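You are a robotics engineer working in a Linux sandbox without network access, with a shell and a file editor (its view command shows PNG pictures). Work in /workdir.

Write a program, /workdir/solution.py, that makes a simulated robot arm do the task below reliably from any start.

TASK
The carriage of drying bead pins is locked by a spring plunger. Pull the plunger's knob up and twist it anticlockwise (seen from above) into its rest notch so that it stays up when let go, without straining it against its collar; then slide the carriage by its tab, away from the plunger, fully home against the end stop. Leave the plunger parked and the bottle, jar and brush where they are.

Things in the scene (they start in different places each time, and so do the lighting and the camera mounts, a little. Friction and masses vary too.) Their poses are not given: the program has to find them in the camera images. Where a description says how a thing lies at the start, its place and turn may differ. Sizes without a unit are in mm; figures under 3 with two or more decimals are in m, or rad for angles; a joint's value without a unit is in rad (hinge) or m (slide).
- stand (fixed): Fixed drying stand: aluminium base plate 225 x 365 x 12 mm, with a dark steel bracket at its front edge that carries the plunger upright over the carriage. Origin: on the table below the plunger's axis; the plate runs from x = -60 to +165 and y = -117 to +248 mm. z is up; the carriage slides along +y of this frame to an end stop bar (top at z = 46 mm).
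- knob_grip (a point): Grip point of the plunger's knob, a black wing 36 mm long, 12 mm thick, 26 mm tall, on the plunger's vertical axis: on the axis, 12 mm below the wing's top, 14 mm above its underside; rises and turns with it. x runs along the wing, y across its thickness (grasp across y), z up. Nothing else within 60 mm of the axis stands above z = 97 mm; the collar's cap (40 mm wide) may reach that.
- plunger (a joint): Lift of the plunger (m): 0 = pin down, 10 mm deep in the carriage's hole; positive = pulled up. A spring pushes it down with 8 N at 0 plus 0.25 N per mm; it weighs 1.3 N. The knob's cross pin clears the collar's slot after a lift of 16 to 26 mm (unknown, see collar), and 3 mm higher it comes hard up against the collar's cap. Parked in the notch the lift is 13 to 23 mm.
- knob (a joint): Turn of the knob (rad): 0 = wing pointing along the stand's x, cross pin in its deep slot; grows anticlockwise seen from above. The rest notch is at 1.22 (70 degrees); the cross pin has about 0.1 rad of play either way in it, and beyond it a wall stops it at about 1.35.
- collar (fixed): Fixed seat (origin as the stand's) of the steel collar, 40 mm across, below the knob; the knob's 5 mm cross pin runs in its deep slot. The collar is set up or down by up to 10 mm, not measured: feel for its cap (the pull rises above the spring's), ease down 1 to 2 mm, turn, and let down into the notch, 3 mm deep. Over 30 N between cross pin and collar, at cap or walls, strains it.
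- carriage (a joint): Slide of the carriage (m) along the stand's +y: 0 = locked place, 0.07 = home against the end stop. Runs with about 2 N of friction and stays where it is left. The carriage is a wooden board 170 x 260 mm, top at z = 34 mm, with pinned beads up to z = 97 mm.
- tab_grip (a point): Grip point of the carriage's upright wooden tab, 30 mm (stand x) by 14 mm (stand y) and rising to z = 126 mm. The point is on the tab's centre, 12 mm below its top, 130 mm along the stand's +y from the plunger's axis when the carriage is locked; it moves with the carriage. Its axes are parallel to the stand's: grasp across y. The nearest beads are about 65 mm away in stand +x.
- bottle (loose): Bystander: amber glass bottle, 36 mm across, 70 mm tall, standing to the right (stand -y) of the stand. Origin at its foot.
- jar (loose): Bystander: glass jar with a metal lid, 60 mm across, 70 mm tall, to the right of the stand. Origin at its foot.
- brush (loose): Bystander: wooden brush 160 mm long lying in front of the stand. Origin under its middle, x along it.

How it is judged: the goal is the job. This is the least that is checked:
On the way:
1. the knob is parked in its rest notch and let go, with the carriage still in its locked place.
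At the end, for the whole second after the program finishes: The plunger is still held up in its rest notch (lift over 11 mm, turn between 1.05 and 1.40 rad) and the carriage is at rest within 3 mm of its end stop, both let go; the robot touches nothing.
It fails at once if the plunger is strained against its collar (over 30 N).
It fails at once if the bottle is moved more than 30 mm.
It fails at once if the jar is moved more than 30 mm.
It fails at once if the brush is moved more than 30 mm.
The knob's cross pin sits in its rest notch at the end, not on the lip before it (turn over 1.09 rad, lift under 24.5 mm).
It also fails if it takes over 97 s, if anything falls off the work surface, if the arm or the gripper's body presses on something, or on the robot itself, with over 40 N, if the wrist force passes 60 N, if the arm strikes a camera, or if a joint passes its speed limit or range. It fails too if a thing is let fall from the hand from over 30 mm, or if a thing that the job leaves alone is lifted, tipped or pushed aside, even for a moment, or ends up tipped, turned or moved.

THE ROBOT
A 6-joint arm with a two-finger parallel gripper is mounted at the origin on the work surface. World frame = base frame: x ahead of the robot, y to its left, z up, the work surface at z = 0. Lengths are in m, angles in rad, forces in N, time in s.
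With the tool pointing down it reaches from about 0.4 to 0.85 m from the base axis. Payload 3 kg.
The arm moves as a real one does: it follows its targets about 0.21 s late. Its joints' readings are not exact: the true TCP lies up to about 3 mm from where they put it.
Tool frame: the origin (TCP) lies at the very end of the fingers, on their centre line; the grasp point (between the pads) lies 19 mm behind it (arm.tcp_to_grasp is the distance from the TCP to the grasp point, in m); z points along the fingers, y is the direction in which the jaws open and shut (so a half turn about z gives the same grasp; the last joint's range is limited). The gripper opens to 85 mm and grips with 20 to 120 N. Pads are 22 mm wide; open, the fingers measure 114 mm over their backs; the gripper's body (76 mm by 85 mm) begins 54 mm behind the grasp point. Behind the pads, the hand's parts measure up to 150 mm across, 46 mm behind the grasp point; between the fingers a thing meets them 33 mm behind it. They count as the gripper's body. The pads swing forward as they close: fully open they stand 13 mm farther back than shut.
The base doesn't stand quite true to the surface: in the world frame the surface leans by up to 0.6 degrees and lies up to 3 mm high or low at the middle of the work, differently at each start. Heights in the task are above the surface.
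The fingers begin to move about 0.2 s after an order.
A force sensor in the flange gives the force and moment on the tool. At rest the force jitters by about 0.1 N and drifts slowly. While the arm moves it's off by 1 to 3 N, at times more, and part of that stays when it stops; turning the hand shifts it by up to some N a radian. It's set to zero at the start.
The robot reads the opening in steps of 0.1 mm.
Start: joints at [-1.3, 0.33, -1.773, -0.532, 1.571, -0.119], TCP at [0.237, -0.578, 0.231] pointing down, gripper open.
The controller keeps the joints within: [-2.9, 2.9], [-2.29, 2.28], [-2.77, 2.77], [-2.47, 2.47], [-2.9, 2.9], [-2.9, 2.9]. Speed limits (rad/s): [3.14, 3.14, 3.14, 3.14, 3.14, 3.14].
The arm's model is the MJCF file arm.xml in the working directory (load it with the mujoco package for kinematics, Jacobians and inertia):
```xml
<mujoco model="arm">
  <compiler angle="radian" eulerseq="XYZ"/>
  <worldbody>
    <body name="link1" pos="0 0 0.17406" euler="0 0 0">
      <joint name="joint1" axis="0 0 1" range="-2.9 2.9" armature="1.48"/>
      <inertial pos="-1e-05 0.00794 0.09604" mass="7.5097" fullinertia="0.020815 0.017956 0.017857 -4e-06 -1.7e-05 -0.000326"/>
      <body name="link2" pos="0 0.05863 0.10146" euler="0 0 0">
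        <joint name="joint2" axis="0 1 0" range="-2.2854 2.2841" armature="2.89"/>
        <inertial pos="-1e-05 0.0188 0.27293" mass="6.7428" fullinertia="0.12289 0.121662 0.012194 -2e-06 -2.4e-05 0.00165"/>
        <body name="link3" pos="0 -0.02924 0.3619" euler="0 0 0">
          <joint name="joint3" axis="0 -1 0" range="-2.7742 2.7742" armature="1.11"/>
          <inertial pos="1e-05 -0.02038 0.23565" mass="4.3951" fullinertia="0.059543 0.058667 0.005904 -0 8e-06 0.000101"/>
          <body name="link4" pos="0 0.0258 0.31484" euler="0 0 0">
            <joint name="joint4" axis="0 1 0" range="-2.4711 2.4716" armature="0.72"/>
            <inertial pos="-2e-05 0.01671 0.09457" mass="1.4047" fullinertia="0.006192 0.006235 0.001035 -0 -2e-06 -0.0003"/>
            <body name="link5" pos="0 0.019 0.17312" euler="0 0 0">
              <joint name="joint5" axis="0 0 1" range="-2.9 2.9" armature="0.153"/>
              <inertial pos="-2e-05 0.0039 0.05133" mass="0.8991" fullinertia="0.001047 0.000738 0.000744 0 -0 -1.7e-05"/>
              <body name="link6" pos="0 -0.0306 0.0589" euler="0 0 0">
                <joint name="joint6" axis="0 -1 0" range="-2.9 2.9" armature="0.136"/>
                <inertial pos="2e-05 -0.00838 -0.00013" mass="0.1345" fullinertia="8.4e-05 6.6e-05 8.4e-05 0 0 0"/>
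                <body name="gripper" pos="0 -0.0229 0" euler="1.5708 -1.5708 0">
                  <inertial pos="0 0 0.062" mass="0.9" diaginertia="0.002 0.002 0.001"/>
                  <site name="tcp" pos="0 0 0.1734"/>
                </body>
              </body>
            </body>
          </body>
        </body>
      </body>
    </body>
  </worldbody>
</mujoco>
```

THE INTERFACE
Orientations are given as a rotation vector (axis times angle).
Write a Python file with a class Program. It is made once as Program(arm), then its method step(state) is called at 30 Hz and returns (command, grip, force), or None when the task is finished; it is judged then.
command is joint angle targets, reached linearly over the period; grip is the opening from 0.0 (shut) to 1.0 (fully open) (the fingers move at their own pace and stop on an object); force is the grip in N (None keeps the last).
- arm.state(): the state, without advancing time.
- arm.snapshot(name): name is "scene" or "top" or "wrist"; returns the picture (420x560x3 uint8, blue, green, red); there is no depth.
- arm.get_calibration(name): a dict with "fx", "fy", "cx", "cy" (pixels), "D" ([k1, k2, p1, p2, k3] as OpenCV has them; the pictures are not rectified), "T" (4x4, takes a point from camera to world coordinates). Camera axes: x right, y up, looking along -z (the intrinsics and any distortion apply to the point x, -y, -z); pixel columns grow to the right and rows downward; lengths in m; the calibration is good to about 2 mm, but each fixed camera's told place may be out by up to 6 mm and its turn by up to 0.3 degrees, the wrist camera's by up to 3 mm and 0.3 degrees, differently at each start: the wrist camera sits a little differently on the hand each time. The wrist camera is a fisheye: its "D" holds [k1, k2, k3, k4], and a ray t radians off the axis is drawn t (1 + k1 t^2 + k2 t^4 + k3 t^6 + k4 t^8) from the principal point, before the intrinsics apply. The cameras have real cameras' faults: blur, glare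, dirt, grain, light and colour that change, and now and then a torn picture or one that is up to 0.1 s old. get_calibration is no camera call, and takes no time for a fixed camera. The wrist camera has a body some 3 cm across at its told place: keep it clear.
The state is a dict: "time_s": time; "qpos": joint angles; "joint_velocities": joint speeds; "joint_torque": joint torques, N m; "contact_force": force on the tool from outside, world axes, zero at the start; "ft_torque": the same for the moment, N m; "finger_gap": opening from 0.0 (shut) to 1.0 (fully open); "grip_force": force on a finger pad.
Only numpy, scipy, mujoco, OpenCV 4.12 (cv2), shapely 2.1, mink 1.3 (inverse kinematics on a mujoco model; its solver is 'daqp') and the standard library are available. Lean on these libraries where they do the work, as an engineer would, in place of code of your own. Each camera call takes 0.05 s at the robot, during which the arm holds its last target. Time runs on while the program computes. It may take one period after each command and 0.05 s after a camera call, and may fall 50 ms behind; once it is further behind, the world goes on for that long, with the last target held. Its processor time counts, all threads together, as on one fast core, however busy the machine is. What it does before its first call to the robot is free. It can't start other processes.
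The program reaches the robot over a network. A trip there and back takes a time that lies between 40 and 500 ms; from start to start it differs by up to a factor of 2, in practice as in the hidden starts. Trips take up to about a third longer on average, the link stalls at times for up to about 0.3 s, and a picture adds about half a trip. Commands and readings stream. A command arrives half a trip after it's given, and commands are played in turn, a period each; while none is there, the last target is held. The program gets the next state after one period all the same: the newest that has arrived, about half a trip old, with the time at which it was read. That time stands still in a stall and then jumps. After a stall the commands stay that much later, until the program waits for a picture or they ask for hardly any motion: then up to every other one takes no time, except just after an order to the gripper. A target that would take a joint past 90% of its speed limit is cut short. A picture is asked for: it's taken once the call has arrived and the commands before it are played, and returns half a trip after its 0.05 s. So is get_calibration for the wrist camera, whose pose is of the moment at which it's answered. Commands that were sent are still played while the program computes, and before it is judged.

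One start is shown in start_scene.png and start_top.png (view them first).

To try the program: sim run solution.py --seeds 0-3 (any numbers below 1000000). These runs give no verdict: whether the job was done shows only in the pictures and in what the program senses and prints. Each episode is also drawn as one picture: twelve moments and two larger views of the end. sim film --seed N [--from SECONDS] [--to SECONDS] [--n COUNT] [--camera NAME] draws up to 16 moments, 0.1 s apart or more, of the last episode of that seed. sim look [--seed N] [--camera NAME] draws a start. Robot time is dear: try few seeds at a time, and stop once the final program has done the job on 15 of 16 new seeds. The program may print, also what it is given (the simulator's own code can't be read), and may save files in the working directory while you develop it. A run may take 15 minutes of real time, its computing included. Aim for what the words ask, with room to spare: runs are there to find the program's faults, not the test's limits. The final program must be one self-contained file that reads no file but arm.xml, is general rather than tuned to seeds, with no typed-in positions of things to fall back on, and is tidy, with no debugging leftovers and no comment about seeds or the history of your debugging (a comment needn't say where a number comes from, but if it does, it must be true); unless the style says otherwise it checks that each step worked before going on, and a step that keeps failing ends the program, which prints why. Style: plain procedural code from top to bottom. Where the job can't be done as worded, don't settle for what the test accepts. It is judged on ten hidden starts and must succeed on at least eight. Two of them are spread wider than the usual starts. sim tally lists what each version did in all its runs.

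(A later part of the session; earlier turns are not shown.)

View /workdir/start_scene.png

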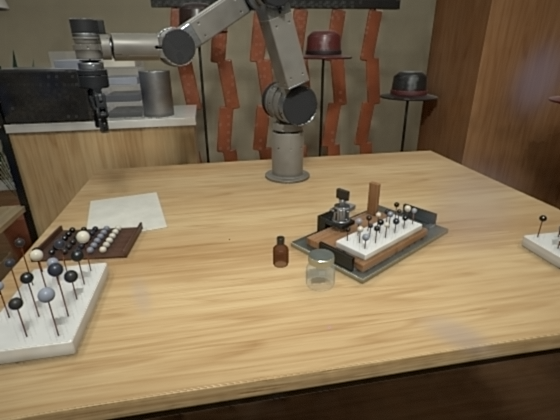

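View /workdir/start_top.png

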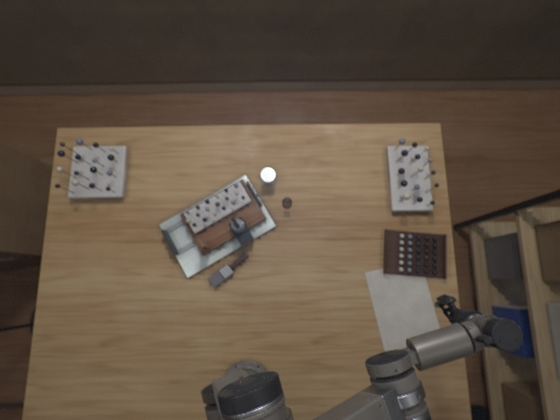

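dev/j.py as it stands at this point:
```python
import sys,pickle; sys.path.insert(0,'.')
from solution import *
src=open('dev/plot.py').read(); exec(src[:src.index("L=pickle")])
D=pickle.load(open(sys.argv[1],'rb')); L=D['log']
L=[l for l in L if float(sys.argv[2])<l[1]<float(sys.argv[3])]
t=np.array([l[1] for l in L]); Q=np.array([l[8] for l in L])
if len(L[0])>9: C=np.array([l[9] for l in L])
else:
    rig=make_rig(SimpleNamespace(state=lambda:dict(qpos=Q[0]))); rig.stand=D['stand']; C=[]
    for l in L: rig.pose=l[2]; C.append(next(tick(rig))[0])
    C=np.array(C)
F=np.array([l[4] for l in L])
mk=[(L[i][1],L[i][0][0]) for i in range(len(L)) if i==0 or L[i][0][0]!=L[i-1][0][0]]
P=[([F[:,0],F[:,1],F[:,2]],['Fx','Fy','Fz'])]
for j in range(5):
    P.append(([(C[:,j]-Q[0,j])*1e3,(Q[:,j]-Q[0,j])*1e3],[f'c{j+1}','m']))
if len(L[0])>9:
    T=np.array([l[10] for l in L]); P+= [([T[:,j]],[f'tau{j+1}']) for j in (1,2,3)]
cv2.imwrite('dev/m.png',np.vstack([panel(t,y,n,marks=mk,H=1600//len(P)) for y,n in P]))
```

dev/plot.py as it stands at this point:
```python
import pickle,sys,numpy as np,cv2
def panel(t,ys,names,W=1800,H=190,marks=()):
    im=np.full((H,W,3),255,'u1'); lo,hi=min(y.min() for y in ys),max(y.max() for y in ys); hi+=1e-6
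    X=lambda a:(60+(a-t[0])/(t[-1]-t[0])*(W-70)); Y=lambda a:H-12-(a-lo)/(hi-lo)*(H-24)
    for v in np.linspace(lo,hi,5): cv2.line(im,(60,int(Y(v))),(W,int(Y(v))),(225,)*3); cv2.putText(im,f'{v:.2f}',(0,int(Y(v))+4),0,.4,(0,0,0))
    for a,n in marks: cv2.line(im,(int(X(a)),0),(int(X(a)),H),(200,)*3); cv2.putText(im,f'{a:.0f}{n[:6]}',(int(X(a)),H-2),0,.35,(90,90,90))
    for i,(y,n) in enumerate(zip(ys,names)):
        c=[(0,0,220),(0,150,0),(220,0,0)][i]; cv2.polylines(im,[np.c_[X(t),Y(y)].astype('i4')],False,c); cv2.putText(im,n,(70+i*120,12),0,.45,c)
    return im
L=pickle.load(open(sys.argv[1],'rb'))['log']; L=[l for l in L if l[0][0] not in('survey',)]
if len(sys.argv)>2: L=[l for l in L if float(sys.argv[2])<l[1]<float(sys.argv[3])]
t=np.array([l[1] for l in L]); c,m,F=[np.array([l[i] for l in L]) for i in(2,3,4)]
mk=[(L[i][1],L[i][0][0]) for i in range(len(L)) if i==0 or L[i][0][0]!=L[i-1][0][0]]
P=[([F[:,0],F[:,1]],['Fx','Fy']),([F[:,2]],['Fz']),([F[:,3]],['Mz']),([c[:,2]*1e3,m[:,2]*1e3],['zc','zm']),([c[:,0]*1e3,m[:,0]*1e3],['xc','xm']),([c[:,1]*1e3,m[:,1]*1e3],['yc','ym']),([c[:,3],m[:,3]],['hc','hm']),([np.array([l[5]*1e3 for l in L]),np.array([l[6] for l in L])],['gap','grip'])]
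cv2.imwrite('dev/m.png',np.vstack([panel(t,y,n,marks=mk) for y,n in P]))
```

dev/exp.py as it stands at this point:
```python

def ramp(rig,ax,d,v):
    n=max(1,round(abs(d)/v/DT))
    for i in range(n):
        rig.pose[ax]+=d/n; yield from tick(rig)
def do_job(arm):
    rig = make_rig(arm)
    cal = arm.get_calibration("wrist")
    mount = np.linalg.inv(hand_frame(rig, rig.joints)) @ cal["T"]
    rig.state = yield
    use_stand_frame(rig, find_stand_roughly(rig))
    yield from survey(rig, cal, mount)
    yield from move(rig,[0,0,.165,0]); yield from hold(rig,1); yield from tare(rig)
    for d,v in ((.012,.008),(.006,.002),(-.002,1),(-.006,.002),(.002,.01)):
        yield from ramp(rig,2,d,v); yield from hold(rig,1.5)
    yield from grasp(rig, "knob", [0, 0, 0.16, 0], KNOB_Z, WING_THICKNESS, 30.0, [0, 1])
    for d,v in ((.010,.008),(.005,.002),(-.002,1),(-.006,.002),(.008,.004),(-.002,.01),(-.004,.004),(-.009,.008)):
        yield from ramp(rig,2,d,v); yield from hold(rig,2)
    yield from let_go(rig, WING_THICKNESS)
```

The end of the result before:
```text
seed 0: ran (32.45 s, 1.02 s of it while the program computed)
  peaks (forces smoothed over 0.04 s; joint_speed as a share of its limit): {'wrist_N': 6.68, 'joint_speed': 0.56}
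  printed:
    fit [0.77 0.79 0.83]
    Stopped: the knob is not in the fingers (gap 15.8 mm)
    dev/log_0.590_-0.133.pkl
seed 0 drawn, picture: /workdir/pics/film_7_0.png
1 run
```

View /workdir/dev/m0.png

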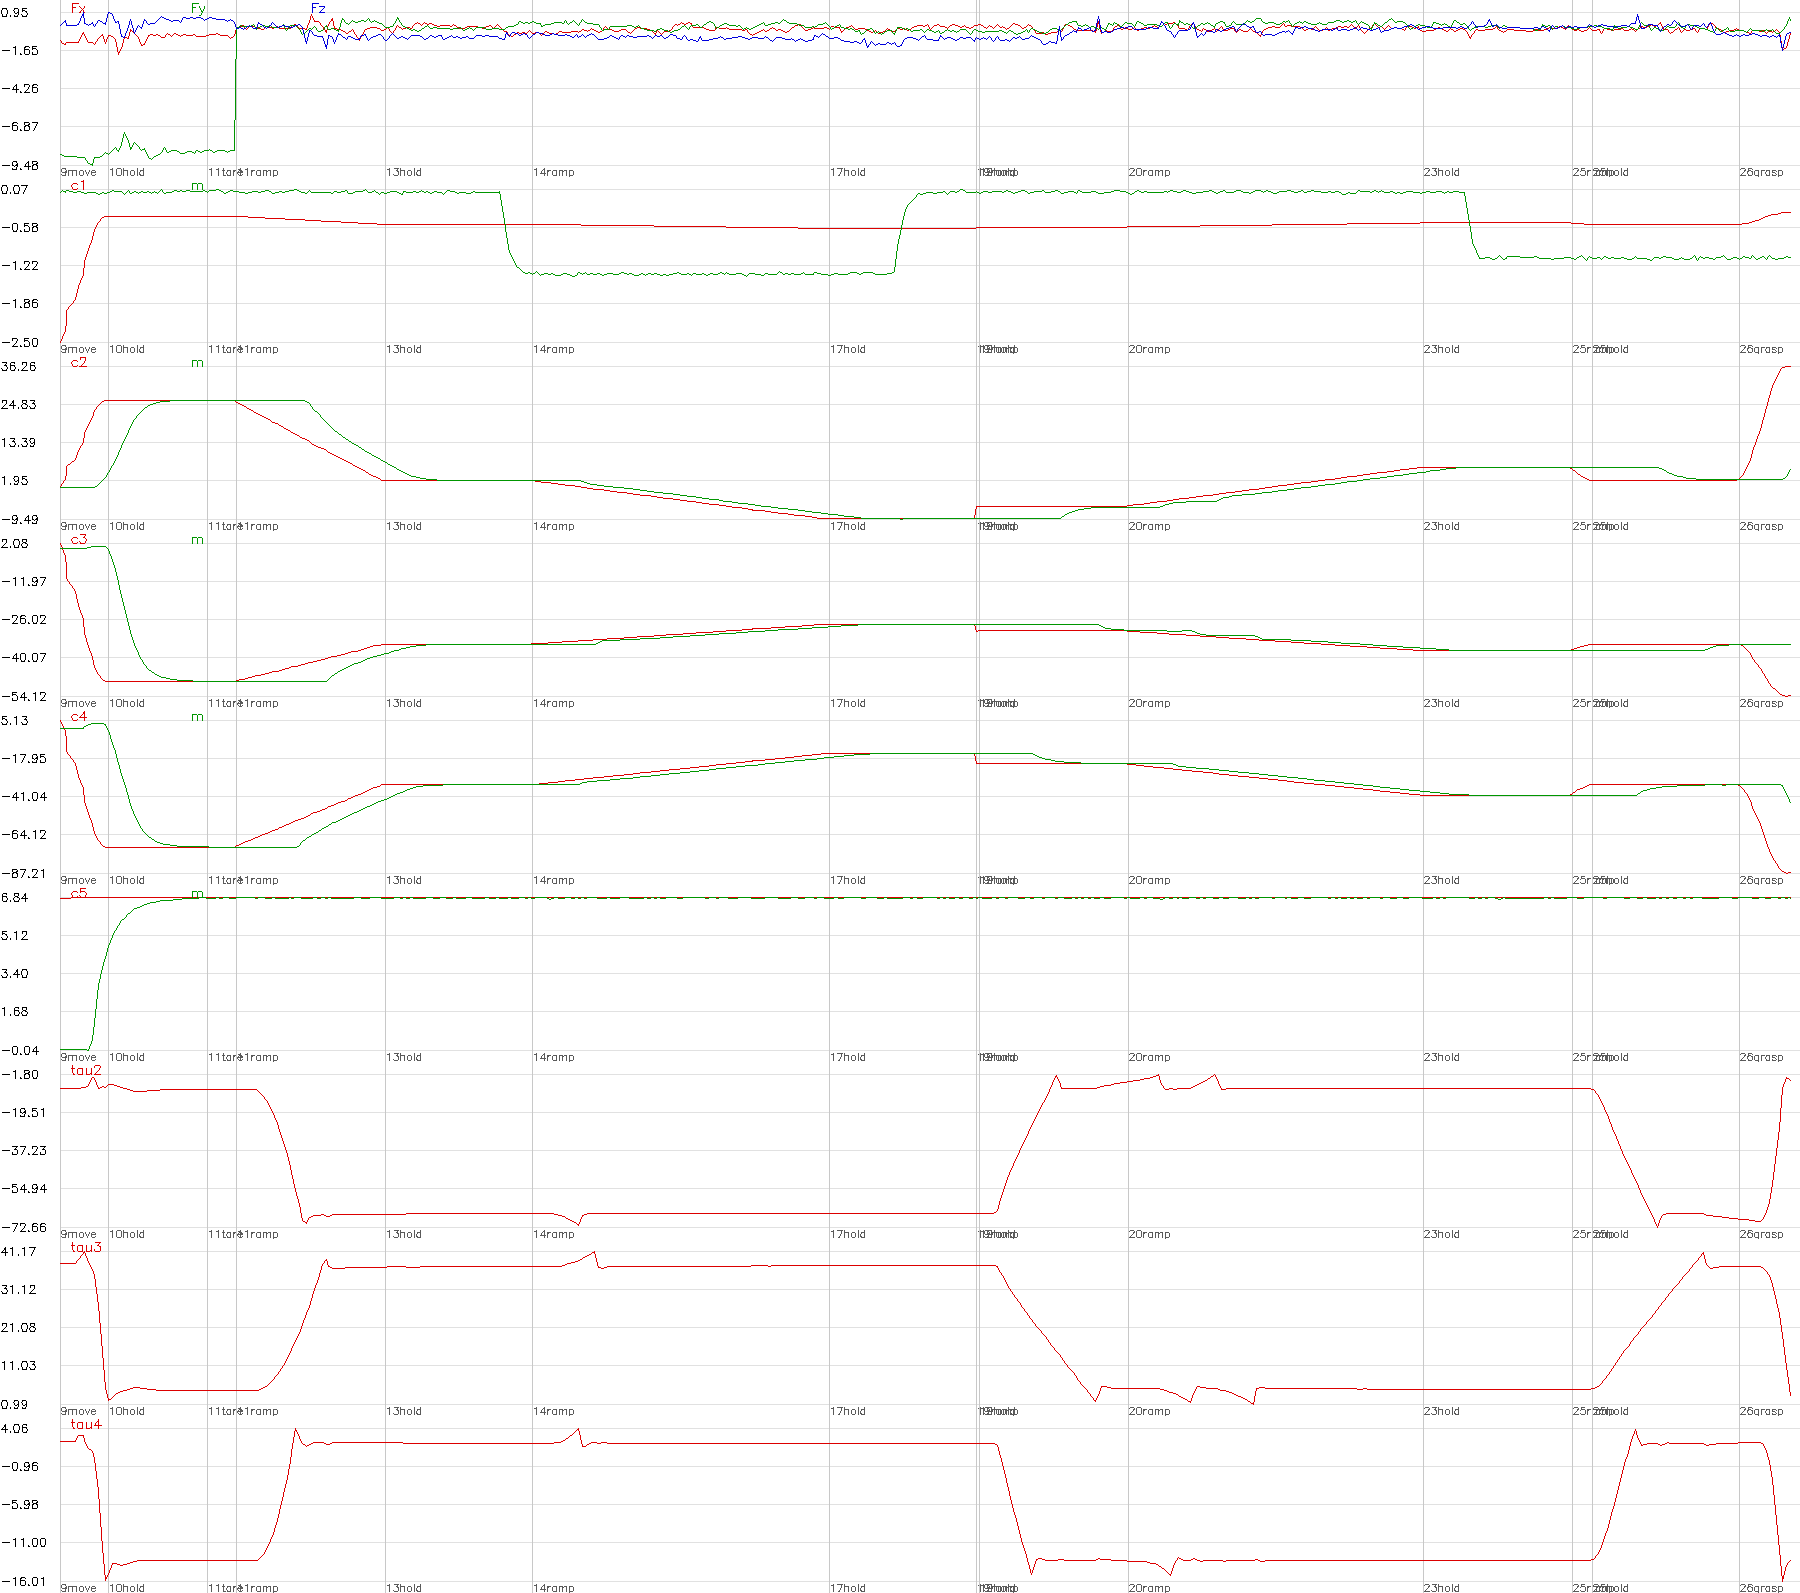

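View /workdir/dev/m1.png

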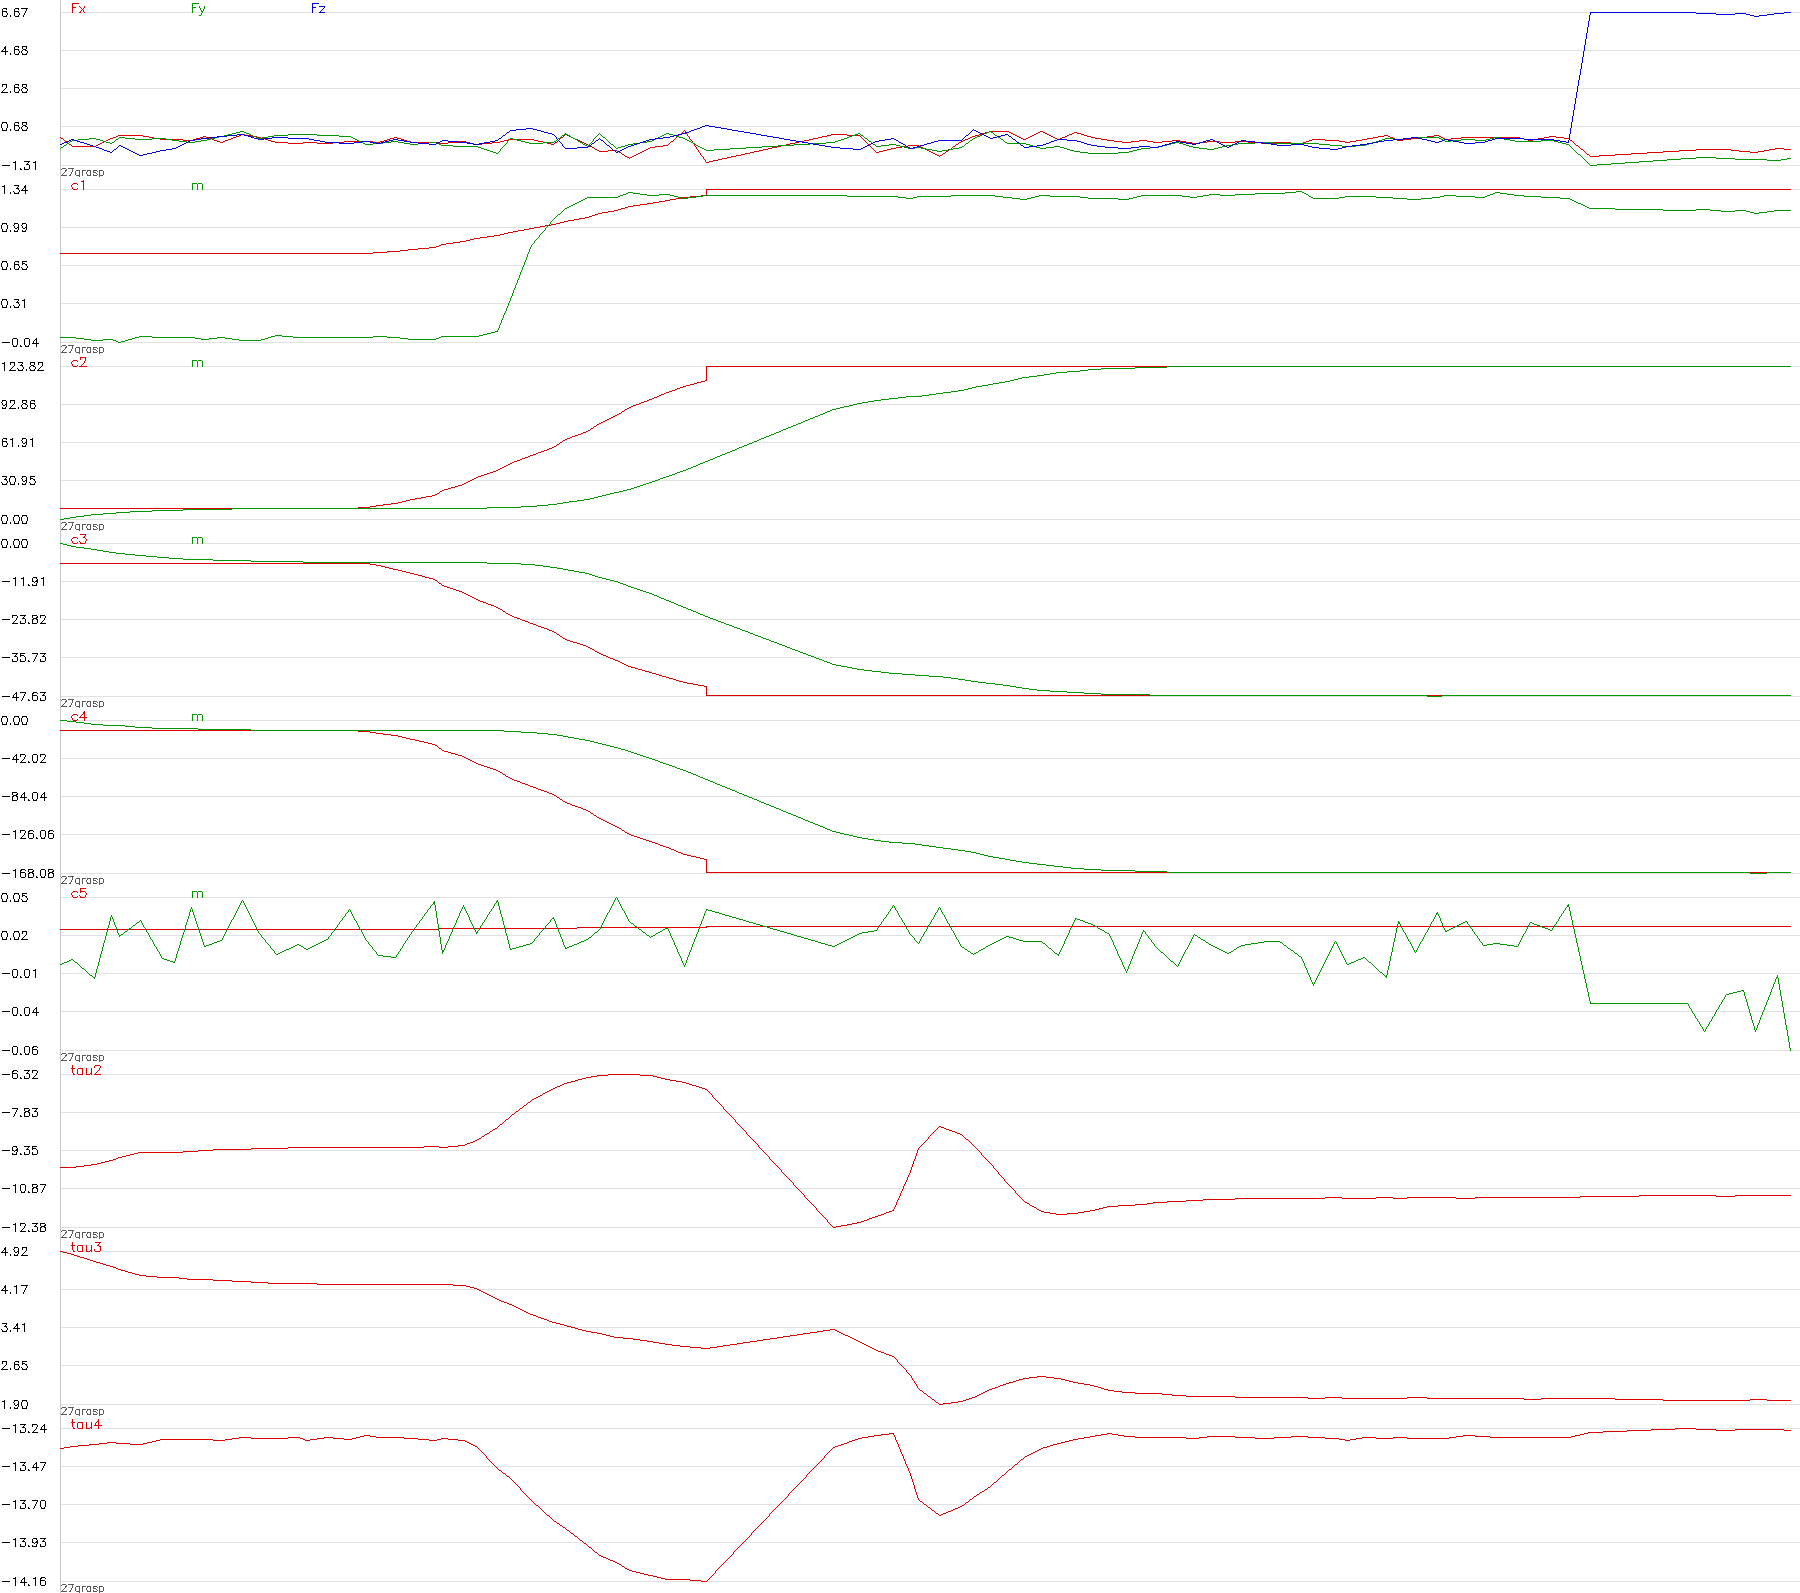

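```bash
cd /workdir; python - <<'E'
s=open('dev/exp.py').read()
s=s[:s.index("    yield from move(rig,[0,0,.165")]+'''    rig.opening=.5
    yield from move(rig,[0,0,.16,0]); yield from move(rig,[0,0,.105,0],.06); rig.opening=.26; yield from hold(rig,.6)
    yield from ramp(rig,2,.004,.008); yield from hold(rig,1); yield from tare(rig)
    rig.opening=0; rig.grip=40; yield from hold(rig,1.2)
    for d,v in ((.013,.008),(.004,.002),(-.002,1),(-.002,1),(.004,.004),(-.017,.002),(.006,.006)):
        yield from ramp(rig,2,d,v); yield from hold(rig,1.5)
    rig.opening=gap(rig)/MAX_GAP-.01
    for i in range(150):
        rig.opening+=.001*DT/MAX_GAP; yield from tick(rig)
    yield from let_go(rig, WING_THICKNESS)
'''
open('dev/exp.py','w').write(s)
E
cat solution.py dev/exp.py dev/tail.py > dev/run.py; sim run dev/run.py --seeds 0; f=$(ls -t dev/log*|head -1); cp $f dev/ident.pkl; python dev/j.py $f 11 70; cp dev/m.png dev/m1.png; python dev/plot.py $f 12.5 70
```

View /workdir/dev/m1.png

View /workdir/dev/m.png

```text
seed 0: ran (47.51 s, 1.06 s of it while the program computed)
  peaks (forces smoothed over 0.04 s; joint_speed as a share of its limit): {'wrist_N': 30.26, 'joint_speed': 0.56}
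  printed:
    fit [0.77 0.79 0.83]
    dev/log_0.590_-0.133.pkl
seed 0 drawn, picture: /workdir/pics/film_8_0.png
1 run
Traceback (most recent call last):
  File "/workdir/dev/j.py", line 13, in <module>
    mk=[(L[i][1],L[i][0][0]) for i in range(len(L)) if i==0 or L[i][0][0]!=L[i-1][0][0]]
                                                               ~~~~~~~^^^
IndexError: list index out of range
Traceback (most recent call last):
  File "/workdir/dev/plot.py", line 10, in <module>
    L=pickle.load(open(sys.argv[1],'rb'))['log']; L=[l for l in L if l[0][0] not in('survey',)]
                                                                     ~~~~^^^
IndexError: list index out of range
```

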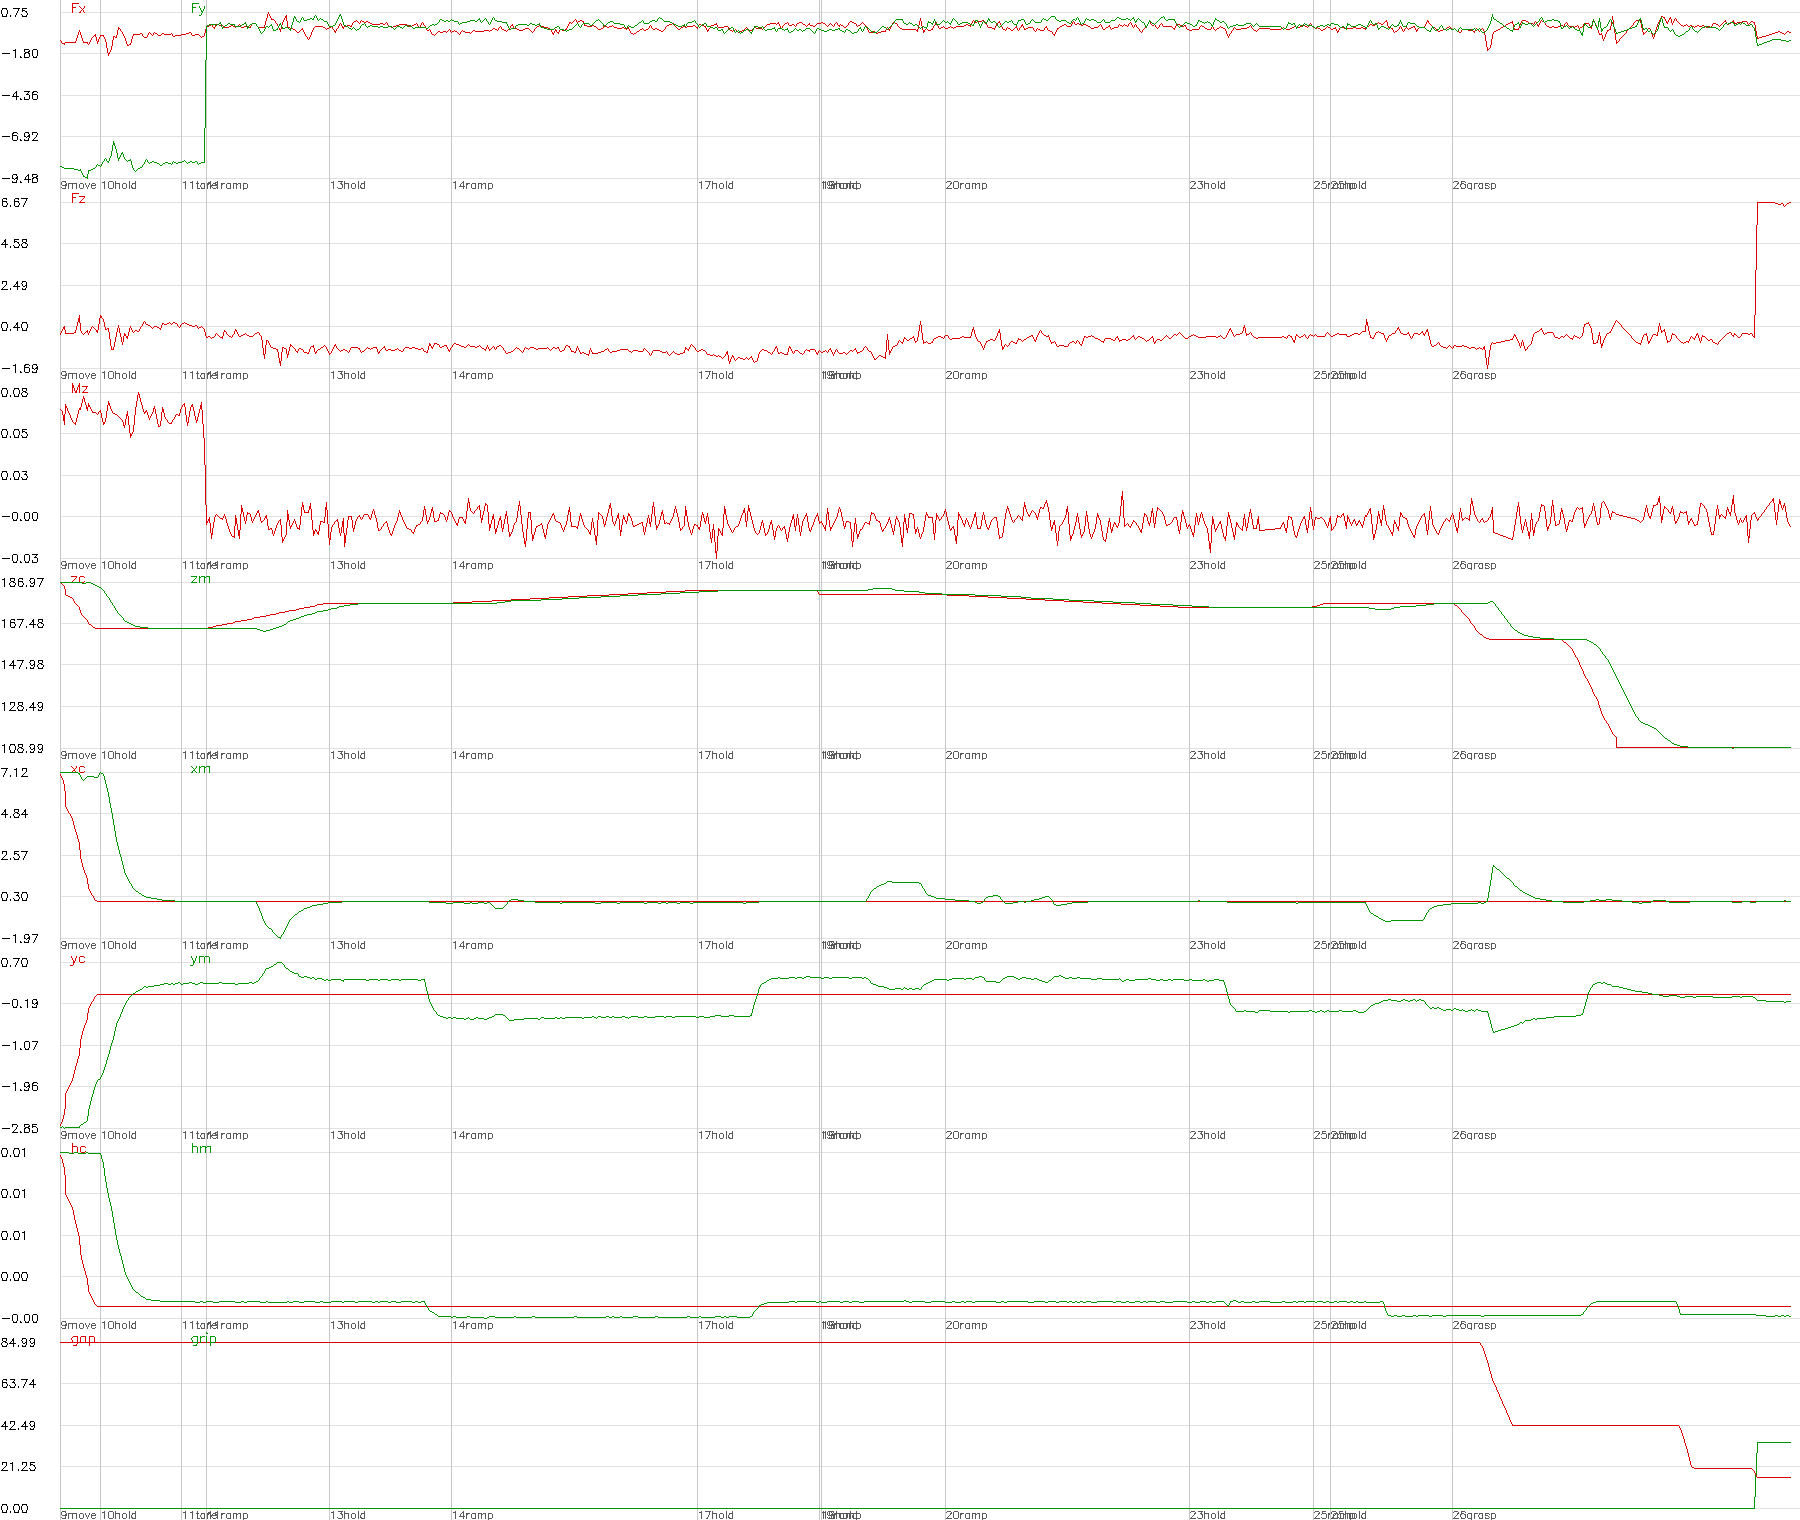

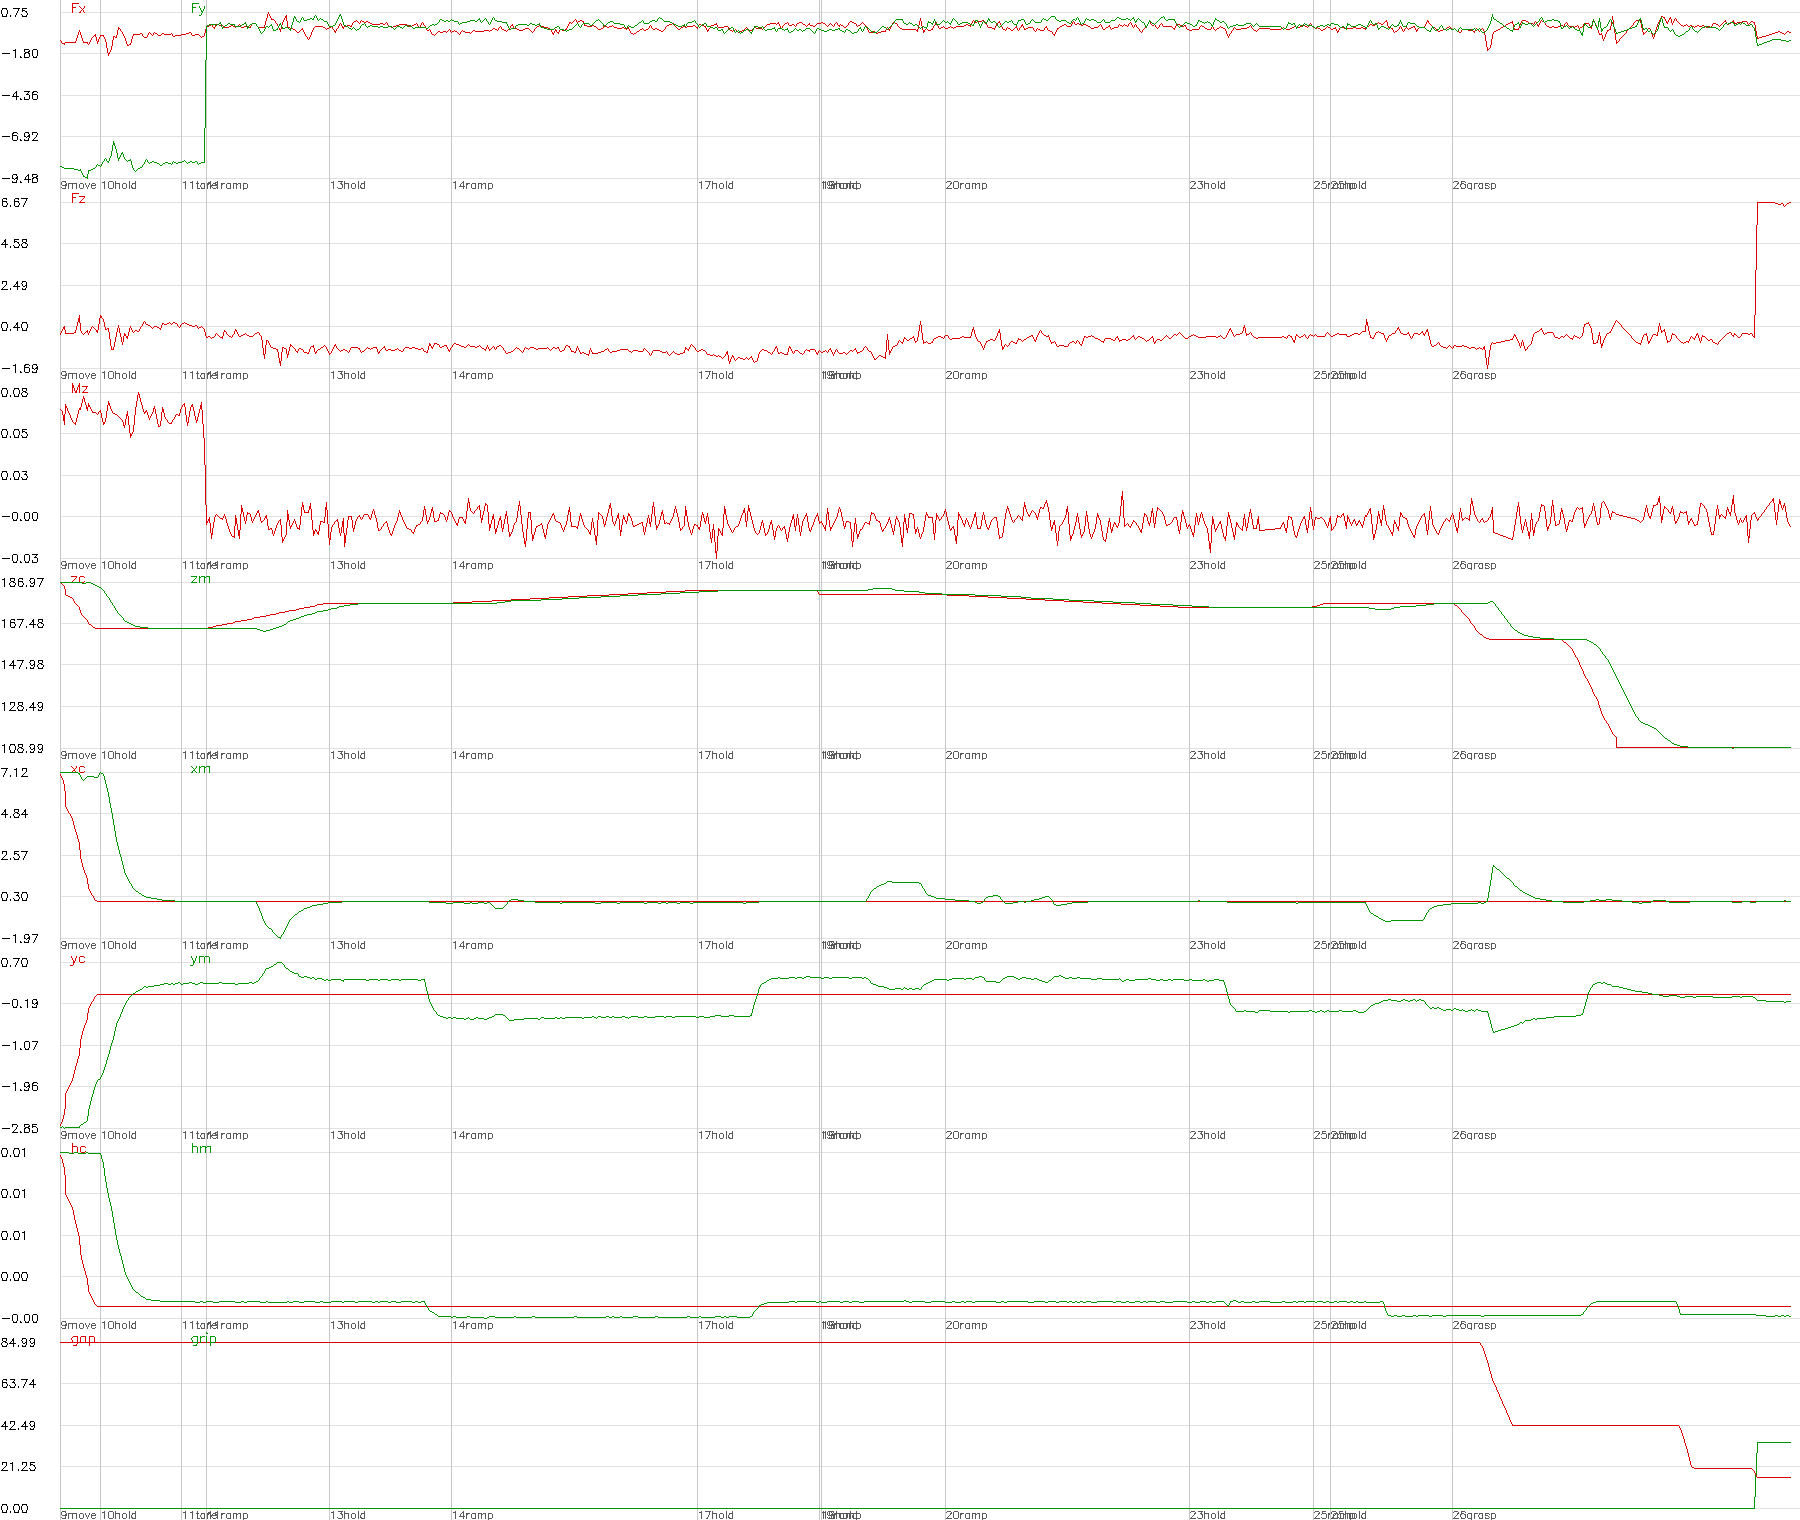

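```bash
cd /workdir; sed -i "s/names\[::-1\]/names[::-1] or ['job']/" dev/tail.py; python - <<'E'
import pickle
D=pickle.load(open('dev/ident.pkl','rb')); D['log']=[(l[0] or ['job'],)+l[1:] for l in D['log']]; pickle.dump(D,open('dev/ident.pkl','wb'))
E
f=dev/ident.pkl; python dev/j.py $f 11 45; cp dev/m.png dev/m1.png; python dev/plot.py $f 12.5 45.5
```

View /workdir/dev/m1.png

View /workdir/dev/m.png

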